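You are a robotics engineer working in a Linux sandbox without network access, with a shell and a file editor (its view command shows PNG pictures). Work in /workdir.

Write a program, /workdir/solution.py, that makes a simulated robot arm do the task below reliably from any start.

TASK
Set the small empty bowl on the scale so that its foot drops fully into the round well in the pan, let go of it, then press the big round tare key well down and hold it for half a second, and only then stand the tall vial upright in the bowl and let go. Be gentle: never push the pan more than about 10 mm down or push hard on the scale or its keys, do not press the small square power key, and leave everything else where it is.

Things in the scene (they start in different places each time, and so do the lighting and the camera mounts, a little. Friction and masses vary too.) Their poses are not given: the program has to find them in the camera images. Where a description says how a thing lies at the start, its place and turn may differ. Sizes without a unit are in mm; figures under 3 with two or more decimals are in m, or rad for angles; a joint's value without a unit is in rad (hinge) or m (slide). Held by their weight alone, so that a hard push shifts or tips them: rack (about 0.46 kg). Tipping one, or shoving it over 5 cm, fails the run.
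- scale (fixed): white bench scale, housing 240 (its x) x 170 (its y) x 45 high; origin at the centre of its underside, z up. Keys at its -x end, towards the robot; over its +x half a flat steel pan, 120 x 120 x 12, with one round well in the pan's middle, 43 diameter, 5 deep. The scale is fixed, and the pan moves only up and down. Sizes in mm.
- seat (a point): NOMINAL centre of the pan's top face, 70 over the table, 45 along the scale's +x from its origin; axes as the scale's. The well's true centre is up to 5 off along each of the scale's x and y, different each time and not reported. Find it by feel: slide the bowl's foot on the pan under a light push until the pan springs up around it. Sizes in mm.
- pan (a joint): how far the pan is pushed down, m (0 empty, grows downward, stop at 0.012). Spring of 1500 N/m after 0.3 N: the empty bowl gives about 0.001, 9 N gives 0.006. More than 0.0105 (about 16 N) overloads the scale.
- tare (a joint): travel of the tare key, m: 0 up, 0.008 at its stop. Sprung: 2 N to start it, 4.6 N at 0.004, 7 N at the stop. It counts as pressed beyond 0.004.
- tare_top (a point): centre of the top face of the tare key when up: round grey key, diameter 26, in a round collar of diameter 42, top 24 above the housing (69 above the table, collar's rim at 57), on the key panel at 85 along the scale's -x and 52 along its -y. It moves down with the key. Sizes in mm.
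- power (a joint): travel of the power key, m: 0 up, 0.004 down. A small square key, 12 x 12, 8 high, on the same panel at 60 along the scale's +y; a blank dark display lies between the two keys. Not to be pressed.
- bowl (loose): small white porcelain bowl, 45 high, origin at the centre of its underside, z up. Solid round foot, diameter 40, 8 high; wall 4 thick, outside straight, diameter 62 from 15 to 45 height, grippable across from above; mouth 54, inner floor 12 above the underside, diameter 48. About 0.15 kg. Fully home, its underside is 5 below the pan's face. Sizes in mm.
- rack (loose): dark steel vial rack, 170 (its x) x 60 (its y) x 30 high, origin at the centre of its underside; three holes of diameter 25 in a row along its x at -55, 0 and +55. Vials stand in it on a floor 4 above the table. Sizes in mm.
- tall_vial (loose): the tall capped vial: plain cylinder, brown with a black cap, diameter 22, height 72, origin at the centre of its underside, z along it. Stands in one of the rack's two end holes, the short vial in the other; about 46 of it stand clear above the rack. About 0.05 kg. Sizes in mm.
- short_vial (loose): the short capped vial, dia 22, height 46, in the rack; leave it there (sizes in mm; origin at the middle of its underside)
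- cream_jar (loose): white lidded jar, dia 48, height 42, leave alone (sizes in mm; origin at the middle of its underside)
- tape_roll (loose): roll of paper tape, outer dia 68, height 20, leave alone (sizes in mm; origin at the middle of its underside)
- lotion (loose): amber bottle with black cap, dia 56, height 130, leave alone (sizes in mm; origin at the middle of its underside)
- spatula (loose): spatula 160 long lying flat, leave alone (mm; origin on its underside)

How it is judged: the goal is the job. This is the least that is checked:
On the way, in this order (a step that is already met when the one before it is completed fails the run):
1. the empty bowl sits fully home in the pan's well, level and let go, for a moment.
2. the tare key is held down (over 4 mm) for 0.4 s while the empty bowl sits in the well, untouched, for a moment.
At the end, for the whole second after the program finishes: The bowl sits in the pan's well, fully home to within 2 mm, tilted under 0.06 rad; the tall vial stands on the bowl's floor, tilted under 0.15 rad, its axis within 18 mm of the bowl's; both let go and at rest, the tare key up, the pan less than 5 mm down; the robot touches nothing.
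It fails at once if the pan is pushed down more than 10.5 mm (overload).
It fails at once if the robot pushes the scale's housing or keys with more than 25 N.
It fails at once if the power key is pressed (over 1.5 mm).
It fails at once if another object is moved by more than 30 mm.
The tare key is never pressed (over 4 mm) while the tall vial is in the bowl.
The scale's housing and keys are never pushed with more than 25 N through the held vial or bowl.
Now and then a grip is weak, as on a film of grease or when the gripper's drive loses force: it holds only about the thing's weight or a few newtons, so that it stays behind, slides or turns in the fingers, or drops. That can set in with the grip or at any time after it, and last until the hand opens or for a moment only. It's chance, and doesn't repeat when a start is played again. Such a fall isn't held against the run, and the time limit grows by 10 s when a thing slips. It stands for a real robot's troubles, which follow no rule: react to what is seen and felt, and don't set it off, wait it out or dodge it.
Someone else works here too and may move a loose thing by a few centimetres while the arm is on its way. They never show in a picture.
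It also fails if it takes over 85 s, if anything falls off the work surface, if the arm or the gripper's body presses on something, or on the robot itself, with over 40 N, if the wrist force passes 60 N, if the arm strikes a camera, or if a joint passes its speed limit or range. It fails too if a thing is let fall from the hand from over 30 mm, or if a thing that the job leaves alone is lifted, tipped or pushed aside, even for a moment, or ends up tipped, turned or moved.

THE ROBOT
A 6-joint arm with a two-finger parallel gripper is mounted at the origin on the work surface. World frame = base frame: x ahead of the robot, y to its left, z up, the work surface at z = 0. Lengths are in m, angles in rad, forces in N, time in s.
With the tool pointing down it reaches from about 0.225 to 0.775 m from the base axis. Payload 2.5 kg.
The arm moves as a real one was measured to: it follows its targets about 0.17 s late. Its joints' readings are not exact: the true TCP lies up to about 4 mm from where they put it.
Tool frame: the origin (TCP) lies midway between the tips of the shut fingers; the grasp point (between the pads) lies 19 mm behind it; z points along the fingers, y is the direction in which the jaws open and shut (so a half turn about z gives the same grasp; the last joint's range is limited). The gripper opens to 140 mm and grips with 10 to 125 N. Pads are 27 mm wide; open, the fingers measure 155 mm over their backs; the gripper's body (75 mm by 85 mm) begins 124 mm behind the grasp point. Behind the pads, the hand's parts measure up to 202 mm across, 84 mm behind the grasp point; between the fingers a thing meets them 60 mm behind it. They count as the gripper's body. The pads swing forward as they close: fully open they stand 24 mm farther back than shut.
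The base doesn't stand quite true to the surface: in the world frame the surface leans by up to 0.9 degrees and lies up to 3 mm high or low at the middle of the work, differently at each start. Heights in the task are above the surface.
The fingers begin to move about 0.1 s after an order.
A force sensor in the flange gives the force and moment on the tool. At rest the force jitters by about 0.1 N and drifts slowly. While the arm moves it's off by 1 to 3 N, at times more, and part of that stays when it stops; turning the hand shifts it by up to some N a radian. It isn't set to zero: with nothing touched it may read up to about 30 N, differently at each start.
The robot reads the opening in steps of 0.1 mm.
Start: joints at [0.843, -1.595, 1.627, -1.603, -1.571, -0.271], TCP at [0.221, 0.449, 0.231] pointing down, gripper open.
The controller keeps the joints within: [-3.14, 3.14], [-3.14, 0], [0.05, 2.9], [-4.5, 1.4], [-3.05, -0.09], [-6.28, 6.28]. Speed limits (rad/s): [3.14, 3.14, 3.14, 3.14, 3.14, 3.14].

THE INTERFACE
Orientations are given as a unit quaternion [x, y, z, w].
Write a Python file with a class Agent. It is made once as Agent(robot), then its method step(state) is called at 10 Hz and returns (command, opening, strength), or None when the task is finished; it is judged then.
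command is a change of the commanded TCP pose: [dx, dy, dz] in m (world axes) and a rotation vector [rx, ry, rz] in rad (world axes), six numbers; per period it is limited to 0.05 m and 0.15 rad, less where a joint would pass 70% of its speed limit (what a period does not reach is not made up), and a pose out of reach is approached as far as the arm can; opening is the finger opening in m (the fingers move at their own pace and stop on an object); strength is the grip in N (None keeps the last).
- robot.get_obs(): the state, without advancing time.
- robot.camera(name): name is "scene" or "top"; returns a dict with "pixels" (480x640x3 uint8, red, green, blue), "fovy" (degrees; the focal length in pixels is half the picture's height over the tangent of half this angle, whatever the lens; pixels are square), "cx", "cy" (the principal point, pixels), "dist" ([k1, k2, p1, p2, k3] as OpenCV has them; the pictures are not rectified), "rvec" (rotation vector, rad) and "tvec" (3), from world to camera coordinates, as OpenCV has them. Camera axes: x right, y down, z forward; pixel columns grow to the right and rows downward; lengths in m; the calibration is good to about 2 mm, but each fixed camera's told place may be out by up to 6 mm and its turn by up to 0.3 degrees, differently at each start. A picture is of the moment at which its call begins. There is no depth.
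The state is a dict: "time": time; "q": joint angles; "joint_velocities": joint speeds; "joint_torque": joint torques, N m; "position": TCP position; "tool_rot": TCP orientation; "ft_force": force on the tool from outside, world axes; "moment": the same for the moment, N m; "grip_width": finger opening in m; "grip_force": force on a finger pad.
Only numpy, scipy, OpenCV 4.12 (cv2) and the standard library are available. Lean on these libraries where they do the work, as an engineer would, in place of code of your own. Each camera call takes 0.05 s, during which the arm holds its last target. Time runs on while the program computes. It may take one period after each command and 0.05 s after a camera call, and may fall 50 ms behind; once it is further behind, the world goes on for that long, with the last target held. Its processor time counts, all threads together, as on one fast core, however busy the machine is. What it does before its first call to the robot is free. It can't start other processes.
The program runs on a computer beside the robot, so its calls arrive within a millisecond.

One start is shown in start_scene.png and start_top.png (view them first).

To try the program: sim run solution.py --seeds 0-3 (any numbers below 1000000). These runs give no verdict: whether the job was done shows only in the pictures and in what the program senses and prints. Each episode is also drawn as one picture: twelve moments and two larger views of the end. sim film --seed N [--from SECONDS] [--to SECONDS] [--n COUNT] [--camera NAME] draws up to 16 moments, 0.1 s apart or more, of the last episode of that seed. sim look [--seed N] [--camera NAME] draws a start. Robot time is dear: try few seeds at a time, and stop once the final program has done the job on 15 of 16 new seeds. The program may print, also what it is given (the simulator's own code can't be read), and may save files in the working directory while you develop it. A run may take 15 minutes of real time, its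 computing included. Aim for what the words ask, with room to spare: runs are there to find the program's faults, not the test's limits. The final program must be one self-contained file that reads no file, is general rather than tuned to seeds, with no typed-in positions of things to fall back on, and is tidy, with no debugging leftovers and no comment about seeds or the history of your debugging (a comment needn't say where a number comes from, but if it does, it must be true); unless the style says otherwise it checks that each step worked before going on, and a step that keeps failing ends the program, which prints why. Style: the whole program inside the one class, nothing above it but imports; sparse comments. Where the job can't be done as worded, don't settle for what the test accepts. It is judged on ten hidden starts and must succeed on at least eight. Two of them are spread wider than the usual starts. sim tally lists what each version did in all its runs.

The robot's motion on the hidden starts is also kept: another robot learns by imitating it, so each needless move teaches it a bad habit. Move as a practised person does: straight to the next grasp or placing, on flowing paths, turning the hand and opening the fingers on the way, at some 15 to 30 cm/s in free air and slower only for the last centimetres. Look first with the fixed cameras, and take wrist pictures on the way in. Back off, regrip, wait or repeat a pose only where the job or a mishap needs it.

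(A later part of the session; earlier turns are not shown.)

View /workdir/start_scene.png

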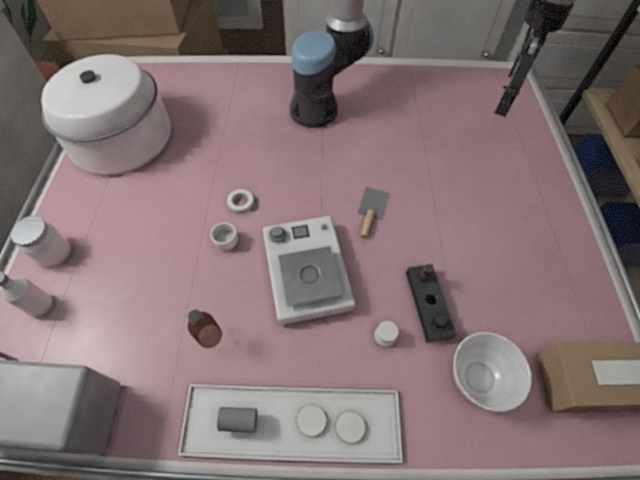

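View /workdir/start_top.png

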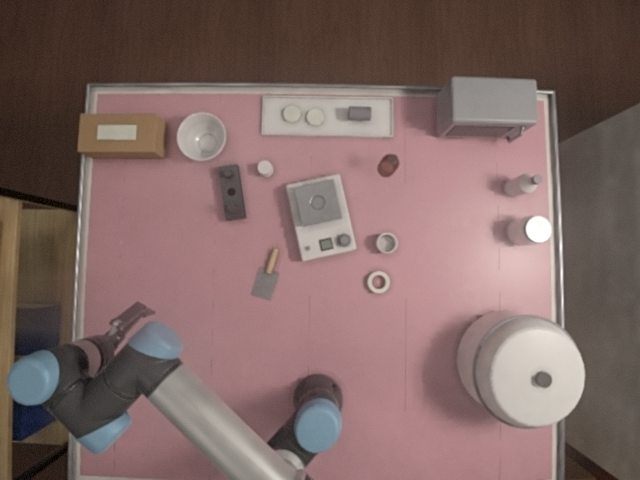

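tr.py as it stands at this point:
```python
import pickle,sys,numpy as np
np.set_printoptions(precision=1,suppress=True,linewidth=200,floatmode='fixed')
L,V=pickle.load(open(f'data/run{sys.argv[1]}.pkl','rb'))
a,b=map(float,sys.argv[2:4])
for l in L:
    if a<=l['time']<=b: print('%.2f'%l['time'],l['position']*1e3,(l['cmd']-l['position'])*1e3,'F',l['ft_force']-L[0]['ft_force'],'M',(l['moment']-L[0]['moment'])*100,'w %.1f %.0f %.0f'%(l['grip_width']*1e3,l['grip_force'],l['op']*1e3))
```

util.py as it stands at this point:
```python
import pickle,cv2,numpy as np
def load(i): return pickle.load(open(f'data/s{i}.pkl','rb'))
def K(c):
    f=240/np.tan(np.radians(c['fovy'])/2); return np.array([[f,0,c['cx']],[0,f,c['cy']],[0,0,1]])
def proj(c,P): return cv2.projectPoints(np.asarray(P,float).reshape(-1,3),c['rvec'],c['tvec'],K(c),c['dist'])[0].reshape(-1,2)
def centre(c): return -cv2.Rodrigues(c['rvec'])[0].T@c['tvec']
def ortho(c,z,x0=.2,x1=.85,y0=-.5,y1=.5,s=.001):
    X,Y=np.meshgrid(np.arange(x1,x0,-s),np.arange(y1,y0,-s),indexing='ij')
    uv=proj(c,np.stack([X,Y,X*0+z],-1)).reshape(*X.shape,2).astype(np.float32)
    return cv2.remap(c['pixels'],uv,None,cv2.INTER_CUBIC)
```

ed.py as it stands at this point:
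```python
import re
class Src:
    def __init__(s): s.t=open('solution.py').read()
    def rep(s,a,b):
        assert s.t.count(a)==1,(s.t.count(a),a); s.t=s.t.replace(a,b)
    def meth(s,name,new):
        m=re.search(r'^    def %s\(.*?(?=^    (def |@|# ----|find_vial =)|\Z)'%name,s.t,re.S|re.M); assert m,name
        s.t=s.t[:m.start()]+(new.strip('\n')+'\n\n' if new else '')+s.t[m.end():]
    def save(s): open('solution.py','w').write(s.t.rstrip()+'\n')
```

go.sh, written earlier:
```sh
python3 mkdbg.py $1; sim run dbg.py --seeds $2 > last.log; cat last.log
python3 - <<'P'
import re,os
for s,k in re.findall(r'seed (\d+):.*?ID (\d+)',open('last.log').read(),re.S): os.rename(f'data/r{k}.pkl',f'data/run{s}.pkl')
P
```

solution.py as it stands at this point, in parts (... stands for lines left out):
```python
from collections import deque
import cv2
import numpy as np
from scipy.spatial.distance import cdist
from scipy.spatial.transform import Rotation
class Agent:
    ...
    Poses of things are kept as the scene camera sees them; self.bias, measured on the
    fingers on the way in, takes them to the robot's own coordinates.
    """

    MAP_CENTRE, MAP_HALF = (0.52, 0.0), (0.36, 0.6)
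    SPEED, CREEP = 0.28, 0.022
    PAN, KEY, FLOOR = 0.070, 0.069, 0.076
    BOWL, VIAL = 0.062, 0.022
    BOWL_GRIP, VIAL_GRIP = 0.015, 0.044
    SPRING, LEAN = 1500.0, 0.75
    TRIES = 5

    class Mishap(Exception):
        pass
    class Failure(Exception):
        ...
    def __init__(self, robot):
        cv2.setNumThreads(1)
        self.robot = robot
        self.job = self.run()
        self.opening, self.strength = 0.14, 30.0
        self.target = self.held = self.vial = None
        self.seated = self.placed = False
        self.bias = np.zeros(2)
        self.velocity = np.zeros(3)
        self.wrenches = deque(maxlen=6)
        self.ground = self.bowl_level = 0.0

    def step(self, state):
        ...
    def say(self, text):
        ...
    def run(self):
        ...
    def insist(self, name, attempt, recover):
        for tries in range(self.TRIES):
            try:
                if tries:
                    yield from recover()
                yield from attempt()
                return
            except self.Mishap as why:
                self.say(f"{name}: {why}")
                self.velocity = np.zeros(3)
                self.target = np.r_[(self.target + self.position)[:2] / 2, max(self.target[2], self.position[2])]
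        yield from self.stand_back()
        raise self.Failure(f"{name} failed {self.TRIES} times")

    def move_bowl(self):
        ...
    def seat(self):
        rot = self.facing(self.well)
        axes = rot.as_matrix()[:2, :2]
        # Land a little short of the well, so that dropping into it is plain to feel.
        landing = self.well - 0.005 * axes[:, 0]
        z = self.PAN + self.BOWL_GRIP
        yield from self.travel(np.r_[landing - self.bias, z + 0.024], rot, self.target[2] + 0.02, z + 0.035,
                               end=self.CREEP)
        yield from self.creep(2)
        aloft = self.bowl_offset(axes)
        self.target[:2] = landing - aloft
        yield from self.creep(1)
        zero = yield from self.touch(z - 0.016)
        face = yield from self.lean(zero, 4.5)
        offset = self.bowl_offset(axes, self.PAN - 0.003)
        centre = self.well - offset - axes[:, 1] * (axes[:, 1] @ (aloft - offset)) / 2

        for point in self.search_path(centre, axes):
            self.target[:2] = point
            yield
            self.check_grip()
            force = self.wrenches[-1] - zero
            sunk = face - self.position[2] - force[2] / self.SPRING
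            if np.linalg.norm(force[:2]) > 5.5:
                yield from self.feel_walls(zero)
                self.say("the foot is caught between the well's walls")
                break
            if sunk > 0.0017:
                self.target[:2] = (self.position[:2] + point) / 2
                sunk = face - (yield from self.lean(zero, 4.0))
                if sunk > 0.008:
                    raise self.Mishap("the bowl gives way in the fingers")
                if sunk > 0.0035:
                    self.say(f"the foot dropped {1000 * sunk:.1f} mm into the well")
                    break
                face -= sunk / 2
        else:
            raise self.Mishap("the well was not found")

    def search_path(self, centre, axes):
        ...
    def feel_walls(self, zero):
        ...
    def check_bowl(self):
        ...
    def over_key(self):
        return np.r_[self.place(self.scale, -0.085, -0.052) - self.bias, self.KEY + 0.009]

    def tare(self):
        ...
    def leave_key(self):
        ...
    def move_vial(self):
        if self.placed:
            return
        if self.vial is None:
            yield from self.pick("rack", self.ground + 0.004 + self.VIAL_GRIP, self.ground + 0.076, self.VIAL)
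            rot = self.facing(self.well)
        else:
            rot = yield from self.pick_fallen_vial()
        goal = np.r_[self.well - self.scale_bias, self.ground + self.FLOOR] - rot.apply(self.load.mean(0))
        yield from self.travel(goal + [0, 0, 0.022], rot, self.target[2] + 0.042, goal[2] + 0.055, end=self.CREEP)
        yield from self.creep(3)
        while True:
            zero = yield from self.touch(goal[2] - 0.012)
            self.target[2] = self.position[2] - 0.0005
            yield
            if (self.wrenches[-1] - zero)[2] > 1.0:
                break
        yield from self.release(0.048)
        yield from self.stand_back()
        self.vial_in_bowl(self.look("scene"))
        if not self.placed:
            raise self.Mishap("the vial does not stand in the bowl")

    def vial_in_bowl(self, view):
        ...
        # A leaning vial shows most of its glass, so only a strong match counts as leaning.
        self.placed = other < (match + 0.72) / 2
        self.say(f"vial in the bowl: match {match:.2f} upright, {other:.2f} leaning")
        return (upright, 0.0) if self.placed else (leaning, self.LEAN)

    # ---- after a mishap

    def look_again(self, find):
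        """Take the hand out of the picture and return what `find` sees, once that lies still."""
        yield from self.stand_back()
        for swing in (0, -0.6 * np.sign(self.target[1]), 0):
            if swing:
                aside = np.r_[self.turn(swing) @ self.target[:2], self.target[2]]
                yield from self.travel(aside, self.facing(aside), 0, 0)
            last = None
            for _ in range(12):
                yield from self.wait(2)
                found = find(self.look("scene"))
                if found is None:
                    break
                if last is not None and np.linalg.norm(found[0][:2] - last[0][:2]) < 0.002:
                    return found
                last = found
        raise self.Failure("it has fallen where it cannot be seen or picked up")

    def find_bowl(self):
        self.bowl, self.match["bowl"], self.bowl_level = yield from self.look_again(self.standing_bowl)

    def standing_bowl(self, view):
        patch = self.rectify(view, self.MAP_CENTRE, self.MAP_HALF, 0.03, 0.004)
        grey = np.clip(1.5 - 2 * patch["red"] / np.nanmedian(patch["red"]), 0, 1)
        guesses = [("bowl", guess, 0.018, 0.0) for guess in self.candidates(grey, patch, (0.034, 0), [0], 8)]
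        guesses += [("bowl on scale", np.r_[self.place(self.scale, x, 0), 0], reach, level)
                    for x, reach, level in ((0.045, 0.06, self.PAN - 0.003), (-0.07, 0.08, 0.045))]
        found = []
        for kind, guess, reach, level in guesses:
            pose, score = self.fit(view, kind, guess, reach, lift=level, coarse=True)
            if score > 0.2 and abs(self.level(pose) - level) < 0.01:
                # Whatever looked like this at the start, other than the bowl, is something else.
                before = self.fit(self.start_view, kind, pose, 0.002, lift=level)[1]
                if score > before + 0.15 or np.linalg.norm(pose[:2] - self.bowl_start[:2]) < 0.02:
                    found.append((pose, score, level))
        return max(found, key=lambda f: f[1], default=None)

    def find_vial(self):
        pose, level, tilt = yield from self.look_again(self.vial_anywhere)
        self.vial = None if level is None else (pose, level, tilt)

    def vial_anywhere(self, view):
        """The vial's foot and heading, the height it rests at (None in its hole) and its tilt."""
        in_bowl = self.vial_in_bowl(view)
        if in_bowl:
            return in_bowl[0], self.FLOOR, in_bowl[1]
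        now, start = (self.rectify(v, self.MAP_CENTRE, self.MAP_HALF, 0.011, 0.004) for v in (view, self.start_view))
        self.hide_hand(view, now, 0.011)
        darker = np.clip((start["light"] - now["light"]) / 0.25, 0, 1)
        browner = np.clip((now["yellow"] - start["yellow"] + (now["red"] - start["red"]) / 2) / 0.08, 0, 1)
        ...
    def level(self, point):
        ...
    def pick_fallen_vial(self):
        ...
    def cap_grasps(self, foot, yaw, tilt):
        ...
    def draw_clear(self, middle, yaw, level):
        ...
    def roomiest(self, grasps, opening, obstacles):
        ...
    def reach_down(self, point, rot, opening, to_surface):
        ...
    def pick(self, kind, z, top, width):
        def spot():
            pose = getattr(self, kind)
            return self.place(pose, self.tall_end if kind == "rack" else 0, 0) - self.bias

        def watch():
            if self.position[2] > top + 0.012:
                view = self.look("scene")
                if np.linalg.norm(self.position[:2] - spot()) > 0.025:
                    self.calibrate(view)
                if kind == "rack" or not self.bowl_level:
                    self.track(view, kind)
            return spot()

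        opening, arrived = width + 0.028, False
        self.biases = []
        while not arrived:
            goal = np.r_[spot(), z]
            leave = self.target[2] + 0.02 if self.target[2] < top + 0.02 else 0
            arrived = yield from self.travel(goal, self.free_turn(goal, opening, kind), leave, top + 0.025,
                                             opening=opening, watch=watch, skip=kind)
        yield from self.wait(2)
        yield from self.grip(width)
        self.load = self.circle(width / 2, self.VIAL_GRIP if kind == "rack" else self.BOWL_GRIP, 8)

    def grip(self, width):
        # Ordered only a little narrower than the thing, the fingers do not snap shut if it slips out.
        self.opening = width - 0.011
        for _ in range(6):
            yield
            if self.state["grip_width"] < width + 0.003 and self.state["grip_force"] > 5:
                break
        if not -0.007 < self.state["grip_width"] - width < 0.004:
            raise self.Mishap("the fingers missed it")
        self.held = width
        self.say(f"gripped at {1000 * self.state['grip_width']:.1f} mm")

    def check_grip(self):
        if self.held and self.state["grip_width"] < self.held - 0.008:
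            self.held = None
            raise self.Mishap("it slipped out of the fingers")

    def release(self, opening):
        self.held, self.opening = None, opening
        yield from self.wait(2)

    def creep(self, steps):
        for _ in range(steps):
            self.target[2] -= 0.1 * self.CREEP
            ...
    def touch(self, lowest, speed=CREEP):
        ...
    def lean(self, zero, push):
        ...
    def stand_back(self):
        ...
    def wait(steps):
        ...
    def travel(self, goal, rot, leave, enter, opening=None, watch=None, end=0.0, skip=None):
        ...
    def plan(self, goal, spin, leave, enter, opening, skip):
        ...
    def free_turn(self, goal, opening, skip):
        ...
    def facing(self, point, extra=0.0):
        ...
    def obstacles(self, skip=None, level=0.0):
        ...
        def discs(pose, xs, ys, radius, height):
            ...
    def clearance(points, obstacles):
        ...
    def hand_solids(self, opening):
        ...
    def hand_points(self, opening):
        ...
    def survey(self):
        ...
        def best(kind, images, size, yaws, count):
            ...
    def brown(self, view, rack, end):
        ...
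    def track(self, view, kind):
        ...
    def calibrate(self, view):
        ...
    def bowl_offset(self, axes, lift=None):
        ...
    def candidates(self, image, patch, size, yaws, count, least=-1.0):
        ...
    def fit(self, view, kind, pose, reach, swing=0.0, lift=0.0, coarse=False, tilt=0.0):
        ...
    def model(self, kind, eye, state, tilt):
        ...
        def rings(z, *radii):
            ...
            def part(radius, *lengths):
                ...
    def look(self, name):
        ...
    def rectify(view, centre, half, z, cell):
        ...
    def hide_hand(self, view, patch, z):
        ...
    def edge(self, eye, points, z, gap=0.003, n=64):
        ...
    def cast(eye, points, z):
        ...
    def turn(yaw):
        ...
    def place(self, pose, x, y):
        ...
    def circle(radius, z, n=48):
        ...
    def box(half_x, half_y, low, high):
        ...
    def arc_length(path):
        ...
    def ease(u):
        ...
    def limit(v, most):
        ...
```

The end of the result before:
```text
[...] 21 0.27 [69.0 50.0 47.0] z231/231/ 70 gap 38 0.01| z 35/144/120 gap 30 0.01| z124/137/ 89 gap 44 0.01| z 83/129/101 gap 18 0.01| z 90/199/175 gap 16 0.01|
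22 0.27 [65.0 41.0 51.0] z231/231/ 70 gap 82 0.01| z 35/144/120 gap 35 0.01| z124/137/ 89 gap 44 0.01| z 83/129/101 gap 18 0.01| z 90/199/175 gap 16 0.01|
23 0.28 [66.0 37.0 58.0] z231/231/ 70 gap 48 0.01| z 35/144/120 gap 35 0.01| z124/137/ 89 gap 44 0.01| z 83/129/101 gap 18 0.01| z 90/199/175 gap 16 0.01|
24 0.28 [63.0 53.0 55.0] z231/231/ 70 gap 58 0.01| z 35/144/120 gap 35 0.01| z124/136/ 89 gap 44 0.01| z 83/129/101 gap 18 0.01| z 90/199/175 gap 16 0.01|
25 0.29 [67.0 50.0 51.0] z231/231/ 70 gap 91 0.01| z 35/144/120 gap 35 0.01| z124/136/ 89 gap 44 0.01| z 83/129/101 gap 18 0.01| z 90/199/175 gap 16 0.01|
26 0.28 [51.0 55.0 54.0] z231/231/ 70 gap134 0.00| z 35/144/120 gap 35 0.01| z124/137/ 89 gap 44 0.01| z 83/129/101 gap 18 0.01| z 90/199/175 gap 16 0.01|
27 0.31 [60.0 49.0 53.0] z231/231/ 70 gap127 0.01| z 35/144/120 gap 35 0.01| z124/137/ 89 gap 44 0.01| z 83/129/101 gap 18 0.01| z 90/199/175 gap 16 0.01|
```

```bash
cd /workdir; sed -i 's/self.KEY + 0.009\]/self.KEY + 0.011]/' solution.py; sh go.sh solution.py 24 2 "{.062:None}" 2 | grep -v -e ID; sh go.sh solution.py 19 2 "{.062:None,.022:0.0}" 5 | grep -v -e ID;  sh go.sh solution.py 22 2 "{.062:None,.022:0.5}" 3 | grep -v -e ID; sh go.sh solution.py 26 2 "{.062:1.5,.022:1.1}" 3 | grep -v -e ID
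```

```text
seed 24: ran (41.04 s, 0.34 s of it while the program computed)
  peaks (forces smoothed over 0.04 s; joint_speed as a share of its limit): {'wrist_N': 12.68, 'joint_speed': 0.52}; upsets: ['bowl was moved 35 mm at 2.7 s']
  printed:
      2.8 s  the bowl has moved by 34 mm
      4.5 s  gripped at 60.6 mm
      8.8 s  the foot dropped 4.6 mm into the well
     10.5 s  bowl let go 1.0 mm from the well's centre, match 0.48
     12.6 s  tare key held at least 5.9 mm down with 5.9 N
     15.6 s  gripped at 20.5 mm
    INJECT 16.9 [0.4785 0.2276 0.1934]
     17.3 s  placing the vial: it slipped out of the fingers
     26.9 s  gripped at 70.6 mm
     28.8 s  placing the vial: it lay awkwardly and has been laid down again
     34.2 s  gripped at 19.6 mm
     39.7 s  vial in the bowl: match 0.64 upright, 0.56 leaning
     39.7 s  done
seed 24 drawn, picture: /workdir/pics/film_56_24.png
1 run
seed 19: ran (31.32 s, 0.28 s of it while the program computed)
  peaks (forces smoothed over 0.04 s; joint_speed as a share of its limit): {'wrist_N': 7.05, 'joint_speed': 0.43}
  printed:
      3.1 s  gripped at 60.0 mm
      7.2 s  the foot dropped 4.7 mm into the well
      8.9 s  bowl let go 2.8 mm from the well's centre, match 0.55
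     10.9 s  tare key held at least 5.8 mm down with 5.6 N
     13.9 s  gripped at 20.1 mm
    INJECT 13.9 [ 0.338  -0.271   0.0488]
     14.6 s  placing the vial: it slipped out of the fingers
     17.7 s  gripped at 20.1 mm
     18.1 s  placing the vial: it slipped out of the fingers
     21.3 s  gripped at 20.1 mm
     21.7 s  placing the vial: it slipped out of the fingers
     24.9 s  gripped at 20.1 mm
     30.0 s  vial in the bowl: match 0.66 upright, 0.50 leaning
     30.0 s  done
seed 19 drawn, picture: /workdir/pics/film_57_19.png
1 run
seed 22: ran (26.78 s, 0.28 s of it while the program computed)
  peaks (forces smoothed over 0.04 s; joint_speed as a share of its limit): {'wrist_N': 6.79, 'joint_speed': 0.37}
  printed:
      3.1 s  gripped at 61.2 mm
      7.7 s  the foot dropped 4.7 mm into the well
      9.4 s  bowl let go 1.2 mm from the well's centre, match 0.52
     11.7 s  tare key held at least 5.8 mm down with 6.2 N
     14.1 s  gripped at 20.2 mm
    INJECT 14.6 [ 0.5874 -0.2969  0.102 ]
     15.1 s  placing the vial: it slipped out of the fingers
     20.4 s  gripped at 19.6 mm
     25.4 s  vial in the bowl: match 0.51 upright, 0.44 leaning
     25.4 s  done
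seed 22 drawn, picture: /workdir/pics/film_58_22.png
1 run
seed 26: ran (10.04 s, 0.29 s of it while the program computed)
  peaks (forces smoothed over 0.04 s; joint_speed as a share of its limit): {'wrist_N': 5.66, 'joint_speed': 0.35}
  printed:
      3.2 s  gripped at 59.8 mm
    INJECT 4.7 [0.5587 0.1111 0.143 ]
      5.2 s  seating the bowl: it slipped out of the fingers
      8.7 s  giving up: it has fallen where it cannot be seen or picked up
seed 26 drawn, picture: /workdir/pics/film_59_26.png
1 run
```

```bash
cd /workdir; python3 tr.py 19 17.2 18.3 | cut -c1-130;  python3 tr.py 19 21 21.9 | cut -c1-130; python3 tr.py 19 24.7 25.5 | cut -c1-130; python3 -c "
from util import *
L,V=pickle.load(open(f'data/run26.pkl','rb')); cv2.imwrite('pics/o.png',cv2.resize(np.hstack([V[i]['pixels'][120:400,150:500] for i in (-3,-2,-1)]),None,fx=1.8,fy=1.8,interpolation=cv2.INTER_CUBIC)[...,::-1])"
```

View /workdir/pics/o.png

```text
17.27 [ 341.1 -269.4   56.5] [ 0.1 -0.1 -7.8] F [ 0.1 -0.4 -1.5] M [6.3 0.3 2.0] w 50.1 0 50
17.38 [ 341.1 -269.3   51.2] [ 0.1 -0.1 -2.5] F [-0.2  0.6 -1.2] M [ 7.4 -0.6  2.5] w 50.1 0 11
17.48 [ 341.1 -269.4   49.4] [ 0.0 -0.1 -0.7] F [-0.1  0.4 -0.5] M [6.3 0.6 1.1] w 50.1 0 11
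17.57 [ 341.1 -269.4   48.9] [ 0.0 -0.0 -0.2] F [ 0.1  0.4 -1.1] M [5.9 0.1 2.5] w 27.6 0 11
17.68 [ 341.2 -269.5   48.8] [-0.0  0.1  6.8] F [-0.2  0.8  2.0] M [26.7 15.1  2.5] w 20.1 31 11
17.77 [ 341.1 -269.3   49.3] [ 0.1 -0.1 20.4] F [ 0.4 -0.1 -1.9] M [9.0 0.4 3.6] w 20.1 30 11
17.88 [ 341.0 -269.2   53.6] [ 0.1 -0.2 37.1] F [ 0.3  1.1 -3.0] M [ 7.8 -0.9  1.3] w 21.3 10 11
17.98 [ 341.1 -269.3   64.0] [ 4.2  5.4 50.6] F [-0.6 -0.1 -2.0] M [ 5.7 -0.8  4.1] w 21.8 2 11
18.07 [ 341.6 -269.1   80.7] [ 1.8  2.6 40.8] F [ 0.4 -1.0 -2.3] M [0.3 3.6 2.9] w 12.7 0 11
18.18 [ 343.7 -267.1  100.6] [-0.2  0.6 34.9] F [ 2.2 -0.2 -1.2] M [12.0 -7.4  2.3] w 11.0 0 11
18.27 [ 344.0 -266.6  114.9] [-0.5  0.1 41.6] F [ 0.3  0.0 -1.5] M [ 6.6 -0.6  2.2] w 11.0 0 11
21.07 [ 342.2 -268.6   49.4] [ 0.0 -0.1 -0.7] F [ 0.7 -0.3 -0.1] M [ 5.5 -0.3  1.7] w 50.1 0 11
21.18 [ 342.3 -268.6   48.9] [ 0.0 -0.0 -0.2] F [ 1.4 -0.4 -0.3] M [7.6 1.6 3.6] w 27.6 0 11
21.27 [ 342.4 -268.8   48.9] [-0.1  0.2  6.7] F [0.1 0.9 4.4] M [34.9 24.3  1.3] w 20.1 30 11
21.38 [ 342.3 -268.6   49.3] [ 0.0 -0.0 20.3] F [ 0.8 -0.2 -1.6] M [8.1 0.8 4.5] w 20.0 29 11
21.48 [ 342.1 -268.5   53.6] [ 0.1 -0.2 37.1] F [ 0.6 -0.8 -2.9] M [8.6 1.4 4.0] w 21.3 10 11
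21.57 [ 342.2 -268.6   64.0] [ 4.2  5.4 50.6] F [ 0.4 -0.1 -2.2] M [ 7.8 -0.8  2.9] w 21.7 2 11
21.68 [ 342.7 -268.4   80.7] [ 1.8  2.6 40.8] F [ 0.8 -0.1 -1.7] M [0.1 4.1 2.5] w 12.2 0 11
21.77 [ 344.8 -266.4  100.6] [-0.2  0.6 34.9] F [ 0.8  0.1 -1.1] M [10.5 -7.4  3.7] w 11.0 0 11
21.88 [ 345.1 -265.8  114.9] [-0.5  0.1 41.6] F [ 1.0 -0.4 -0.6] M [ 9.4 -0.4  3.8] w 11.0 0 11
24.77 [ 342.2 -268.6   48.9] [ 0.0 -0.0 -0.2] F [ 1.0  0.0 -0.6] M [ 4.6 -0.1  2.6] w 27.6 0 11
24.88 [ 342.3 -268.8   48.9] [-0.1  0.2  6.7] F [0.9 1.0 4.4] M [34.7 22.5  2.1] w 20.1 30 11
24.98 [ 342.2 -268.6   49.3] [ 0.0 -0.0 20.3] F [ 1.0  0.2 -1.5] M [6.1 0.3 2.2] w 20.0 29 11
25.07 [ 342.0 -268.5   53.6] [ 0.1 -0.2 37.1] F [ 0.2  1.0 -2.0] M [ 6.1 -0.1  1.8] w 20.0 29 11
25.18 [ 342.1 -268.5   64.0] [ 4.2  5.4 50.6] F [ 1.1  0.1 -2.8] M [ 6.9 -1.7  2.3] w 20.0 29 11
25.27 [ 342.6 -268.3   80.7] [13.9 18.7 52.8] F [ 0.4  1.1 -2.9] M [-0.5  3.6  2.3] w 20.0 29 11
25.38 [ 345.7 -264.9  101.5] [24.9 34.1 47.2] F [-0.5  0.0 -2.1] M [-6.8  7.2  3.1] w 20.0 29 11
25.48 [ 353.1 -255.5  121.5] [32.8 45.2 38.5] F [-0.8 -0.7 -1.9] M [-3.9  7.6  4.0] w 20.0 29 11
```

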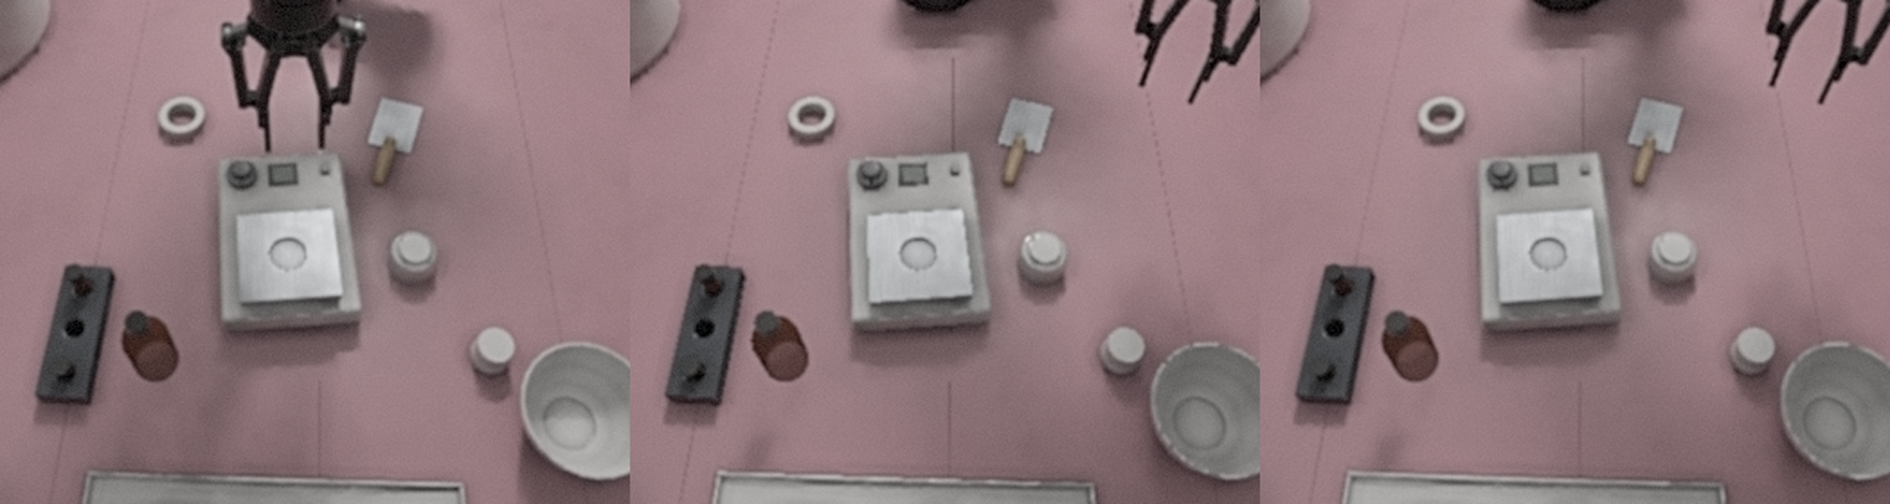

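```bash
cd /workdir; python3 - <<'E'
from ed import Src
s=Src()
s.meth('check_grip','''
    def check_grip(self):
        if self.held and self.state["grip_width"] < self.held - 0.008:
            self.held = None
            self.left_behind = np.linalg.norm(self.position - self.gripped_at) < 0.042
            raise self.Mishap("it stayed behind" if self.left_behind else "it slipped out of the fingers")
''')
s.rep("        self.held = width\n","        self.held, self.gripped_at = width, self.position\n")
s.rep("self.seated = self.placed = False","self.seated = self.placed = self.left_behind = False")
s.meth('find_bowl','''
    def find_bowl(self):
        if self.left_behind and not self.bowl_level:
            yield from self.open_again(self.BOWL)
            self.track(self.look("scene"), "bowl")
        else:
            self.bowl, self.match["bowl"], self.bowl_level = yield from self.look_again(self.standing_bowl)
''')
s.meth('find_vial','''
    def find_vial(self):
        if self.left_behind and self.vial is None:
            yield from self.open_again(self.VIAL)
        else:
            pose, level, tilt = yield from self.look_again(self.vial_anywhere)
            self.vial = None if level is None else (pose, level, tilt)
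''')
s.rep('''    def look_again(self, find):''','''    def open_again(self, width):
        self.left_behind = False
        yield from self.release(width + self.MARGIN)
        yield from self.wait(1)

    def look_again(self, find):''')
s.rep('''        yield from self.stand_back()
        for swing in (0, -0.6 * np.sign(self.target[1]), 0):''','''        self.left_behind = False
        yield from self.stand_back()
        for swing in (0, -0.6 * np.sign(self.target[1])):''')
s.rep("opening, arrived = width + 0.028, False","opening, arrived = width + self.MARGIN, False")
s.rep("BOWL, VIAL = 0.062, 0.022","BOWL, VIAL, MARGIN = 0.062, 0.022, 0.028")
s.save()
E
cat solution.py | head -560
```

```text
from collections import deque

import cv2
import numpy as np
from scipy.spatial.distance import cdist
from scipy.spatial.transform import Rotation


class Agent:
    """Seats the bowl in the scale's well, tares, then stands the tall vial in the bowl.

    Poses of things are kept as the scene camera sees them; self.bias, measured on the
    fingers on the way in, takes them to the robot's own coordinates.
    """

    MAP_CENTRE, MAP_HALF = (0.52, 0.0), (0.36, 0.6)
    SPEED, CREEP = 0.28, 0.022
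    PAN, KEY, FLOOR = 0.070, 0.069, 0.076
    BOWL, VIAL, MARGIN = 0.062, 0.022, 0.028
    BOWL_GRIP, VIAL_GRIP = 0.015, 0.044
    SPRING, LEAN = 1500.0, 0.75
    TRIES = 5

    class Mishap(Exception):
        pass

    class Failure(Exception):
        pass

    def __init__(self, robot):
        cv2.setNumThreads(1)
        self.robot = robot
        self.job = self.run()
        self.opening, self.strength = 0.14, 30.0
        self.target = self.held = self.vial = None
        self.seated = self.placed = self.left_behind = False
        self.bias = np.zeros(2)
        self.velocity = np.zeros(3)
        self.wrenches = deque(maxlen=6)
        self.ground = self.bowl_level = 0.0

    def step(self, state):
        if self.target is None:
            self.target, self.sent = np.array(state["position"]), np.array(state["position"])
            self.rot = self.sent_rot = Rotation.from_quat(state["tool_rot"])
        self.state, self.position = state, np.array(state["position"])
        # Sideways force is read from the moment, which is far less noisy.
        self.wrenches.append(np.array([-state["moment"][1] / 0.3, state["moment"][0] / 0.3, state["ft_force"][2]]))
        try:
            next(self.job)
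        except StopIteration:
            return None
        except self.Failure as why:
            self.say(f"giving up: {why}")
            return None
        move = self.limit(self.target - self.sent, 0.049)
        spin = self.limit((self.rot * self.sent_rot.inv()).as_rotvec(), 0.145)
        self.sent = self.sent + move
        self.sent_rot = Rotation.from_rotvec(spin) * self.sent_rot
        return np.r_[move, spin], self.opening, self.strength

    def say(self, text):
        print(f"{self.state['time']:5.1f} s  {text}")

    # ---- the job

    def run(self):
        self.survey()
        yield from self.insist("seating the bowl", self.move_bowl, self.find_bowl)
        yield from self.insist("pressing the tare key", self.tare, self.leave_key)
        yield from self.insist("placing the vial", self.move_vial, self.find_vial)
        self.say("done")

    def insist(self, name, attempt, recover):
        for tries in range(self.TRIES):
            try:
                if tries:
                    yield from recover()
                yield from attempt()
                return
            except self.Mishap as why:
                self.say(f"{name}: {why}")
                self.velocity = np.zeros(3)
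                self.target = np.r_[(self.target + self.position)[:2] / 2, max(self.target[2], self.position[2])]
        yield from self.stand_back()
        raise self.Failure(f"{name} failed {self.TRIES} times")

    def move_bowl(self):
        yield from self.pick("bowl", self.bowl_level + self.BOWL_GRIP, self.bowl_level + 0.045, self.BOWL)
        yield from self.seat()
        yield from self.release(0.08)
        yield from self.travel(self.over_key(), self.rot, self.target[2] + 0.045, self.KEY + 0.02,
                               opening=0.0, end=self.CREEP, skip="key")
        self.check_bowl()

    def seat(self):
        rot = self.facing(self.well)
        axes = rot.as_matrix()[:2, :2]
        # Land a little short of the well, so that dropping into it is plain to feel.
        landing = self.well - 0.005 * axes[:, 0]
        z = self.PAN + self.BOWL_GRIP
        yield from self.travel(np.r_[landing - self.bias, z + 0.024], rot, self.target[2] + 0.02, z + 0.035,
                               end=self.CREEP)
        yield from self.creep(2)
        aloft = self.bowl_offset(axes)
        self.target[:2] = landing - aloft
        yield from self.creep(1)
        zero = yield from self.touch(z - 0.016)
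        face = yield from self.lean(zero, 4.5)
        offset = self.bowl_offset(axes, self.PAN - 0.003)
        centre = self.well - offset - axes[:, 1] * (axes[:, 1] @ (aloft - offset)) / 2

        for point in self.search_path(centre, axes):
            self.target[:2] = point
            yield
            self.check_grip()
            force = self.wrenches[-1] - zero
            sunk = face - self.position[2] - force[2] / self.SPRING
            if np.linalg.norm(force[:2]) > 5.5:
                yield from self.feel_walls(zero)
                self.say("the foot is caught between the well's walls")
                break
            if sunk > 0.0017:
                self.target[:2] = (self.position[:2] + point) / 2
                sunk = face - (yield from self.lean(zero, 4.0))
                if sunk > 0.008:
                    raise self.Mishap("the bowl gives way in the fingers")
                if sunk > 0.0035:
                    self.say(f"the foot dropped {1000 * sunk:.1f} mm into the well")
                    break
                face -= sunk / 2
        else:
            raise self.Mishap("the well was not found")

    def search_path(self, centre, axes):
        """Through the expected centre, then round it in a spiral drawn out along the line of sight."""
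        turns = np.linspace(0, 2, 150)
        spiral = np.c_[(0.004 + 0.0015 * turns) * np.cos(2 * np.pi * turns), (0.0018 + 0.0022 * turns) * np.sin(2 * np.pi * turns)]
        path = np.vstack([self.target[:2], centre, centre + spiral @ axes.T])
        run = self.arc_length(path)
        return np.transpose([np.interp(np.arange(0.001, run[-1], 0.001), run, c) for c in path.T])

    def feel_walls(self, zero):
        """Without a clear drop, the foot is in the well only if a wall stops it on the other side too."""
        way = (self.wrenches[-1] - zero)[:2]
        way, wall = way / np.linalg.norm(way), self.position[:2]
        self.target[:2] = wall
        for _ in range(12):
            self.target[:2] += 0.0006 * way
            yield
            if (zero - self.wrenches[-1])[:2] @ way > 4.5:
                self.target[:2] = (wall + self.position[:2]) / 2
                yield from self.lean(zero, 4.0)
                return
        raise self.Mishap("the foot is stuck but not in the well")

    def check_bowl(self):
        pose, score = self.fit(self.look("scene"), "bowl on scale", np.r_[self.well, 0], 0.012, lift=self.PAN - 0.006)
        miss = np.linalg.norm(pose[:2] - self.well)
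        self.say(f"bowl let go {1000 * miss:.1f} mm from the well's centre, match {score:.2f}")
        if score < 0.12 or miss > 0.0045:
            raise self.Mishap("the bowl does not sit in the well")
        self.seated = True

    def over_key(self):
        return np.r_[self.place(self.scale, -0.085, -0.052) - self.bias, self.KEY + 0.011]

    def tare(self):
        zero = yield from self.touch(self.KEY - 0.012, 0.015)
        # The key's top was met at most 1.5 mm above the first contact felt: 5.7 to 7.2 mm of travel.
        top = self.contact
        pushes = []
        for _ in range(11):
            pushes.append((self.wrenches[-1] - zero)[2])
            if max(pushes) < 11:
                self.target[2] = max(top - 0.0061, self.target[2] - 0.002)
            elif pushes[-1] > 11:
                self.target[2] = self.position[2] + 0.0003
            yield
        depth, push = top - self.position[2], np.median(pushes[-5:])
        if depth < 0.0045 or push < 4.2:
            raise self.Mishap("the key did not go down")
        self.ground = top + 0.0007 - self.KEY
        self.say(f"tare key held at least {1000 * depth:.1f} mm down with {push:.1f} N")

    def leave_key(self):
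        self.target = self.over_key()
        yield from self.wait(8)

    def move_vial(self):
        if self.placed:
            return
        if self.vial is None:
            yield from self.pick("rack", self.ground + 0.004 + self.VIAL_GRIP, self.ground + 0.076, self.VIAL)
            rot = self.facing(self.well)
        else:
            rot = yield from self.pick_fallen_vial()
        goal = np.r_[self.well - self.scale_bias, self.ground + self.FLOOR] - rot.apply(self.load.mean(0))
        yield from self.travel(goal + [0, 0, 0.022], rot, self.target[2] + 0.042, goal[2] + 0.055, end=self.CREEP)
        yield from self.creep(3)
        while True:
            zero = yield from self.touch(goal[2] - 0.012)
            self.target[2] = self.position[2] - 0.0005
            yield
            if (self.wrenches[-1] - zero)[2] > 1.0:
                break
        yield from self.release(0.048)
        yield from self.stand_back()
        self.vial_in_bowl(self.look("scene"))
        if not self.placed:
            raise self.Mishap("the vial does not stand in the bowl")

    def vial_in_bowl(self, view):
        """The vial's foot and heading and its tilt, if brown glass shows in the bowl."""
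        red = cv2.blur(self.rectify(view, self.well, (0.04, 0.04), 0.11, 0.001)["red"], (9, 9))
        if red[15:-15, 15:-15].max() - np.median(red) < 0.045:
            return None
        upright, match = self.fit(view, "vial in bowl", np.r_[self.well, 0], 0.012, lift=self.FLOOR)
        feet = [np.r_[self.place(np.r_[self.well, yaw], -0.014, 0), yaw] for yaw in np.arange(12) * np.pi / 6]
        leaning, other = max((self.fit(view, "vial in bowl", p, 0.003, 0.24, self.FLOOR, True, self.LEAN) for p in feet), key=lambda f: f[1])
        # A leaning vial shows most of its glass, so only a strong match counts as leaning.
        self.placed = other < (match + 0.72) / 2
        self.say(f"vial in the bowl: match {match:.2f} upright, {other:.2f} leaning")
        return (upright, 0.0) if self.placed else (leaning, self.LEAN)

    # ---- after a mishap

    def open_again(self, width):
        self.left_behind = False
        yield from self.release(width + self.MARGIN)
        yield from self.wait(1)

    def look_again(self, find):
        """Take the hand out of the picture and return what `find` sees, once that lies still."""
        self.left_behind = False
        yield from self.stand_back()
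        for swing in (0, -0.6 * np.sign(self.target[1])):
            if swing:
                aside = np.r_[self.turn(swing) @ self.target[:2], self.target[2]]
                yield from self.travel(aside, self.facing(aside), 0, 0)
            last = None
            for _ in range(12):
                yield from self.wait(2)
                found = find(self.look("scene"))
                if found is None:
                    break
                if last is not None and np.linalg.norm(found[0][:2] - last[0][:2]) < 0.002:
                    return found
                last = found
        raise self.Failure("it has fallen where it cannot be seen or picked up")

    def find_bowl(self):
        if self.left_behind and not self.bowl_level:
            yield from self.open_again(self.BOWL)
            self.track(self.look("scene"), "bowl")
        else:
            self.bowl, self.match["bowl"], self.bowl_level = yield from self.look_again(self.standing_bowl)

    def standing_bowl(self, view):
        patch = self.rectify(view, self.MAP_CENTRE, self.MAP_HALF, 0.03, 0.004)
        grey = np.clip(1.5 - 2 * patch["red"] / np.nanmedian(patch["red"]), 0, 1)
        guesses = [("bowl", guess, 0.018, 0.0) for guess in self.candidates(grey, patch, (0.034, 0), [0], 8)]
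        guesses += [("bowl on scale", np.r_[self.place(self.scale, x, 0), 0], reach, level)
                    for x, reach, level in ((0.045, 0.06, self.PAN - 0.003), (-0.07, 0.08, 0.045))]
        found = []
        for kind, guess, reach, level in guesses:
            pose, score = self.fit(view, kind, guess, reach, lift=level, coarse=True)
            if score > 0.2 and abs(self.level(pose) - level) < 0.01:
                # Whatever looked like this at the start, other than the bowl, is something else.
                before = self.fit(self.start_view, kind, pose, 0.002, lift=level)[1]
                if score > before + 0.15 or np.linalg.norm(pose[:2] - self.bowl_start[:2]) < 0.02:
                    found.append((pose, score, level))
        return max(found, key=lambda f: f[1], default=None)

    def find_vial(self):
        if self.left_behind and self.vial is None:
            yield from self.open_again(self.VIAL)
        else:
            pose, level, tilt = yield from self.look_again(self.vial_anywhere)
            self.vial = None if level is None else (pose, level, tilt)

    def vial_anywhere(self, view):
        """The vial's foot and heading, the height it rests at (None in its hole) and its tilt."""
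        in_bowl = self.vial_in_bowl(view)
        if in_bowl:
            return in_bowl[0], self.FLOOR, in_bowl[1]
        now, start = (self.rectify(v, self.MAP_CENTRE, self.MAP_HALF, 0.011, 0.004) for v in (view, self.start_view))
        self.hide_hand(view, now, 0.011)
        darker = np.clip((start["light"] - now["light"]) / 0.25, 0, 1)
        browner = np.clip((now["yellow"] - start["yellow"] + (now["red"] - start["red"]) / 2) / 0.08, 0, 1)
        found = []
        for seen in self.candidates(np.nan_to_num(darker * browner), now, (0.028, 0.011), np.arange(0, np.pi, 0.26), 2, 0.25):
            for level in (0.0, 0.03, 0.045, self.PAN):
                middle, foot = (self.cast(view["eye"], np.r_[seen[:2], 0.011][None], level + z)[0] for z in (0.011, 0.03))
                guesses = [(np.r_[self.place(np.r_[middle, yaw], -0.03, 0), yaw], np.pi / 2) for yaw in (seen[2], seen[2] + np.pi)]
                if self.level(middle) == level and np.linalg.norm(foot - self.place(self.rack, self.tall_end, 0)) > 0.02:
                    for guess, tilt in guesses + [(np.r_[foot, 0], 0.0)]:
                        pose, score = self.fit(view, "vial", guess, 0.012, 0.15 * tilt, level, True, tilt)
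                        found.append((score - 0.1 * (tilt == 0), pose, level, tilt))
        score, *best = max(found, key=lambda f: f[0], default=(0,))
        if score > 0.35:
            return best
        if self.brown(view, self.rack, self.tall_end) > 0.7 * self.vial_brown:
            return self.rack, None, 0.0
        return None

    def level(self, point):
        """The height of the surface at a point."""
        for centre, yaw, size, height in ((self.well, self.scale[2], (0.06, 0.06), self.PAN),
                                          (self.scale[:2], self.scale[2], (0.12, 0.085), 0.045),
                                          (self.rack[:2], self.rack[2], (0.085, 0.03), 0.03)):
            if (np.abs((point[:2] - centre) @ self.turn(yaw)) < size).all():
                return height
        return 0.0

    def pick_fallen_vial(self):
        """Grip the vial near its cap; returns a turn of the hand that stands it up."""
        pose, level, tilt = self.vial
        lying, flat = Rotation.from_euler("yz", [tilt, pose[2]]), tilt > 1.5
        foot = np.r_[pose[:2] - self.bias, self.ground + level + 0.011 * np.sin(tilt)]
        room, point, rot = self.roomiest(self.cap_grasps(foot, pose[2], tilt), 0.04, self.obstacles(level=level))
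        if room < 0.003 and flat:
            yield from self.draw_clear(foot + lying.apply([0, 0, 0.036]), pose[2], level)
            raise self.Mishap("it lay awkwardly and has been laid down again")
        if room < -0.005:
            raise self.Failure("there is no room to pick up the vial")
        yield from self.reach_down(point, rot, 0.04, flat)
        yield from self.grip(self.VIAL)
        self.load = rot.inv().apply(lying.apply(self.circle(0.011, 0, 8)) + foot - point)
        if not tilt:
            return self.facing(self.well)
        stand, outward = np.r_[self.well - self.scale_bias, self.FLOOR + 0.05], np.arctan2(self.well[1], self.well[0])
        turns = [Rotation.from_euler("z", outward + a) * lying.inv() * rot for a in (-0.9, -0.45, 0.45, 0.9)]
        body = self.hand_solids(self.VIAL)[-1]
        return min(turns, key=lambda r: (self.clearance(stand + r.apply(body), self.clutter) < 0.03, (r * rot.inv()).magnitude()))

    def cap_grasps(self, foot, yaw, tilt):
        """Grasps across the vial's upper end, the hand leaning the vial's way."""
        if not tilt:
            return [(foot + [0, 0, self.VIAL_GRIP], self.facing(foot))]
        axis = Rotation.from_euler("yz", [tilt, yaw]).apply([0, 0, 1])
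        return [(foot + along * axis, Rotation.from_euler("xyz", [np.pi, lean, yaw]))
                for lean in ((0.6, 0.45) if tilt > 1.5 else (0.5, 0.0)) for along in (0.05, 0.057)]

    def draw_clear(self, middle, yaw, level):
        """Take a lying vial by its ends and lay it down where and how it can be taken by the cap."""
        obstacles = self.obstacles(level=level)
        obstacles = obstacles[np.linalg.norm(obstacles[:, :2] - middle[:2], axis=1) < 0.28]
        side, rot = np.r_[self.turn(yaw)[:, 1], 0], Rotation.from_euler("xz", [np.pi, yaw + np.pi / 2])
        room, point, rot = self.roomiest([(middle + d * side, rot) for d in (0, -0.004, 0.004, -0.008, 0.008)], 0.09, obstacles)
        if room < -0.002:
            raise self.Failure("there is no room to pick up the vial")
        options = []
        for shift in np.vstack([self.circle(r, 0, 8) for r in (0.03, 0.07, 0.12)]):
            for angle in (0, np.pi / 2, -np.pi / 2):
                foot = middle + shift - np.r_[0.036 * self.turn(yaw + angle)[:, 0], 0]
                laid = (point + shift, Rotation.from_euler("z", angle) * rot)
                free = min(self.roomiest(self.cap_grasps(foot, yaw + angle, np.pi / 2)[:1], 0.04, obstacles)[0],
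                           self.roomiest([laid], 0.09, obstacles)[0], self.clearance((middle + shift)[None], obstacles) - 0.011)
                if free > 0.008 and self.level((middle + shift)[:2] + self.bias) == level:
                    options.append((min(free, 0.025) - 0.05 * np.linalg.norm(shift) - 0.002 * abs(angle), shift, laid[1]))
        if not options:
            raise self.Failure("there is no room to lay the vial down")
        _, shift, laid = max(options, key=lambda o: o[0])
        yield from self.reach_down(point, rot, 0.09, True)
        yield from self.grip(0.072)
        self.load = self.circle(0.011, 0.0, 8)
        down = self.target + shift
        yield from self.travel(down + [0, 0, 0.002], laid, down[2] + 0.02, down[2] + 0.02)
        yield from self.wait(3)
        yield from self.release(0.09)

    def roomiest(self, grasps, opening, obstacles):
        """Of the grasps within reach, the first with the most room for the hand: room, TCP and turn."""
        options = [(-1.0, None, None)]
        for point, rot in grasps:
            if (rot * self.rot.inv()).magnitude() > (rot * Rotation.from_euler("z", np.pi) * self.rot.inv()).magnitude():
                rot = rot * Rotation.from_euler("z", np.pi)
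            if 0.24 < np.linalg.norm((point + rot.apply([0, 0, -0.3]))[:2]) < 0.79:
                options.append((self.clearance(point + rot.apply(self.hand_points(opening)), obstacles), point, rot))
        return max(options, key=lambda o: min(o[0], 0.012))

    def reach_down(self, point, rot, opening, to_surface):
        """Come down on a grasp; for a lying thing, feel for the surface and stay just above it."""
        tip = rot.apply(self.hand_points(opening))[:, 2].min()
        goal = np.r_[point[:2], point[2] - tip - 0.001] if to_surface else point
        yield from self.travel(goal, rot, 0, point[2] + 0.06, opening=opening)
        yield from self.wait(4)
        if np.linalg.norm(self.position - self.target) > 0.005:
            raise self.Failure("the vial is out of reach")
        if to_surface:
            yield from self.touch(goal[2] - 0.022, 0.009)
            self.target[2] = self.position[2] + 0.0035
            yield from self.wait(3)

    # ---- skills

    def pick(self, kind, z, top, width):
        def spot():
            pose = getattr(self, kind)
            return self.place(pose, self.tall_end if kind == "rack" else 0, 0) - self.bias

        def watch():
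            if self.position[2] > top + 0.012:
                view = self.look("scene")
                if np.linalg.norm(self.position[:2] - spot()) > 0.025:
                    self.calibrate(view)
                if kind == "rack" or not self.bowl_level:
                    self.track(view, kind)
            return spot()

        opening, arrived = width + self.MARGIN, False
        self.biases = []
        while not arrived:
            goal = np.r_[spot(), z]
            leave = self.target[2] + 0.02 if self.target[2] < top + 0.02 else 0
            arrived = yield from self.travel(goal, self.free_turn(goal, opening, kind), leave, top + 0.025,
                                             opening=opening, watch=watch, skip=kind)
        yield from self.wait(2)
        yield from self.grip(width)
        self.load = self.circle(width / 2, self.VIAL_GRIP if kind == "rack" else self.BOWL_GRIP, 8)

    def grip(self, width):
        # Ordered only a little narrower than the thing, the fingers do not snap shut if it slips out.
        self.opening = width - 0.011
        for _ in range(6):
            yield
            if self.state["grip_width"] < width + 0.003 and self.state["grip_force"] > 5:
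                break
        if not -0.007 < self.state["grip_width"] - width < 0.004:
            raise self.Mishap("the fingers missed it")
        self.held, self.gripped_at = width, self.position
        self.say(f"gripped at {1000 * self.state['grip_width']:.1f} mm")

    def check_grip(self):
        if self.held and self.state["grip_width"] < self.held - 0.008:
            self.held = None
            self.left_behind = np.linalg.norm(self.position - self.gripped_at) < 0.042
            raise self.Mishap("it stayed behind" if self.left_behind else "it slipped out of the fingers")

    def release(self, opening):
        self.held, self.opening = None, opening
        yield from self.wait(2)

    def creep(self, steps):
        for _ in range(steps):
            self.target[2] -= 0.1 * self.CREEP
            yield

    def touch(self, lowest, speed=CREEP):
        """Creep down until something pushes back; returns the force reading in free air."""
        free = list(self.wrenches)[-4:]
        while True:
            zero = np.mean(free[-10:], axis=0)
            before, now = (self.wrenches[i][2] - zero[2] for i in (-2, -1))
            if now > 2.2 or min(before, now) > 1.3:
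                self.contact = self.position[2] + 0.1 * speed * (before > 1.3)
                return zero
            if self.position[2] < lowest + 0.0005:
                raise self.Mishap("nothing was felt where it should be")
            if max(before, now) < 1.0:
                free.append(self.wrenches[-2])
            self.target[2] = max(self.target[2] - 0.1 * speed, lowest)
            yield
            self.check_grip()

    def lean(self, zero, push):
        """Push the sprung pan with the given force, giving way sideways; returns the height of first contact."""
        for n in range(35):
            force = self.wrenches[-1] - zero
            heights = [self.position[2] + force[2] / self.SPRING] + (heights if n else [])
            if n > 1 and abs(force[2] - push) < 1.0 and abs(self.target[2] - self.position[2]) < 0.001:
                return np.mean(heights[:2])
            if self.position[2] < self.PAN + self.BOWL_GRIP - 0.022:
                break
            self.target[2] = heights[0] - push / self.SPRING - 0.0003 - 0.0012 * (force[2] < 1.0)
            if np.linalg.norm(force[:2]) > 2.0:
                self.target[:2] += self.limit(0.00008 * force[:2], 0.0004)
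            yield
            self.check_grip()
        raise self.Mishap("the pan does not push back as it should")

    def stand_back(self):
        if self.held or self.state["grip_force"] > 2:
            yield from self.release(self.state["grip_width"] + 0.02)
        radius = np.linalg.norm(self.target[:2])
        if self.target[2] < 0.195:
            back = self.target[:2] * max(radius - 0.07, 0.32) / radius
            yield from self.travel(np.r_[back, 0.2], self.rot, min(self.target[2] + 0.045, 0.2), 0.2)
        yield from self.wait(1)

    @staticmethod
    def wait(steps):
        for _ in range(steps):
            yield

    # ---- paths

    def travel(self, goal, rot, leave, enter, opening=None, watch=None, end=0.0, skip=None):
        """Rise to `leave`, arch over what is in the way, and come straight down from `enter`.

        Returns False, still moving, if the watched goal has jumped and needs a new path.
        """
        opening = self.opening if opening is None else opening
        start_rot, spin = self.rot, (rot * self.rot.inv()).as_rotvec()
        path = self.plan(goal, spin, leave, enter, opening, skip)
        run = self.arc_length(path)
        bend = np.linalg.norm(np.diff(np.diff(path, axis=0) / np.diff(run)[:, None], axis=0), axis=1)
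        bend[np.minimum(np.diff(run)[1:], np.diff(run)[:-1]) < 2e-4] = 0
        most = np.r_[self.SPEED, np.sqrt(1.2 * (run[2:] - run[:-2]) / 2 / (bend + 1e-6)), end].clip(0.08, self.SPEED)
        most[1:-1] = np.minimum(most[1:-1], (run[-2] - run[1]) / (np.linalg.norm(spin) + 1e-6)).clip(0.03)
        s, speed, last = 0.0, np.linalg.norm(self.velocity), self.state["time"] - 0.1
        shift, wanted = np.zeros(2), np.zeros(2)
        while s < run[-1]:
            dt, last = min(self.state["time"] - last, 0.15), self.state["time"]
            if watch and s > 0 and run[-1] - s < 0.3:
                wanted = watch() - goal[:2]
                if np.linalg.norm(wanted - shift) > 0.012:
                    return False
            shift += self.limit(wanted - shift, 0.004)
            ahead = np.sqrt(most ** 2 + 2 * 0.5 * np.abs(run - s))[1:-1].min()
            speed = min(speed + 0.7 * dt, self.SPEED, ahead, np.sqrt(end ** 2 + 2 * 0.25 * (run[-1] - s)))
            s = min(s + speed * dt, run[-1])
            point = np.array([np.interp(s, run, c) for c in path.T]) + np.r_[shift, 0]
            self.velocity, self.target = (point - self.target) / dt, point
            self.rot = Rotation.from_rotvec(spin * self.ease((s - run[1]) / (run[-2] - run[1]))) * start_rot
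            if s > run[1] and self.position[2] > min(leave - 0.012, path[1, 2]):
                self.opening = opening
            yield
            self.check_grip()
        self.velocity, self.opening = np.zeros(3), opening
        return True

    def plan(self, goal, spin, leave, enter, opening, skip):
        a = np.r_[self.target[:2], max(leave, self.target[2] + 1e-4)]
        b = np.r_[goal[:2], max(enter, goal[2] + 1e-4)]
        span = np.linalg.norm(b - a)
        t = np.linspace(0, 1, 41)[:, None]
        hand = self.hand_points(max(opening, self.state["grip_width"]) if not self.held else self.held)
        obstacles = self.obstacles(skip)
        obstacles = obstacles[cdist(obstacles[:, :2], (a + t * (b - a))[:, :2]).min(1) < 0.15]
        top = b[2] + min(0.04, span / 4) * (enter > goal[2])
        for _ in range(10):
            if self.velocity.any() and leave < self.target[2]:
                first = a + self.velocity * min(0.25, span / 3 / np.linalg.norm(self.velocity))
            elif leave > self.target[2] or top > a[2]:
                first = np.r_[a[:2], max(top, a[2] + min(0.03, span / 4) * (enter > goal[2]))]
            else:
                first = a + np.r_[(b - a)[:2] / 3, 0]
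            arch = (1 - t) ** 3 * a + 3 * t * (1 - t) ** 2 * first + 3 * t ** 2 * (1 - t) * np.r_[b[:2], top] + t ** 3 * b
            run = self.arc_length(arch)
            rots = Rotation.from_rotvec(self.ease(run / run[-1])[:, None] * spin) * self.rot
            gaps = np.array([self.clearance(p + rots[i].apply(hand), obstacles) for i, p in enumerate(arch) if i % 2 == 0])
            low = np.flatnonzero(gaps < np.minimum(0.022, np.r_[[gaps[0]] * 3, [1] * 15, [gaps[-1]] * 3] - 0.002))
            if not len(low):
                break
            a[2] += 0.012 * (low[0] < 6 and not self.velocity.any())
            b[2] += 0.012 * (low[-1] > 14)
            top += 0.014
        return np.vstack([self.target, arch, goal])
```

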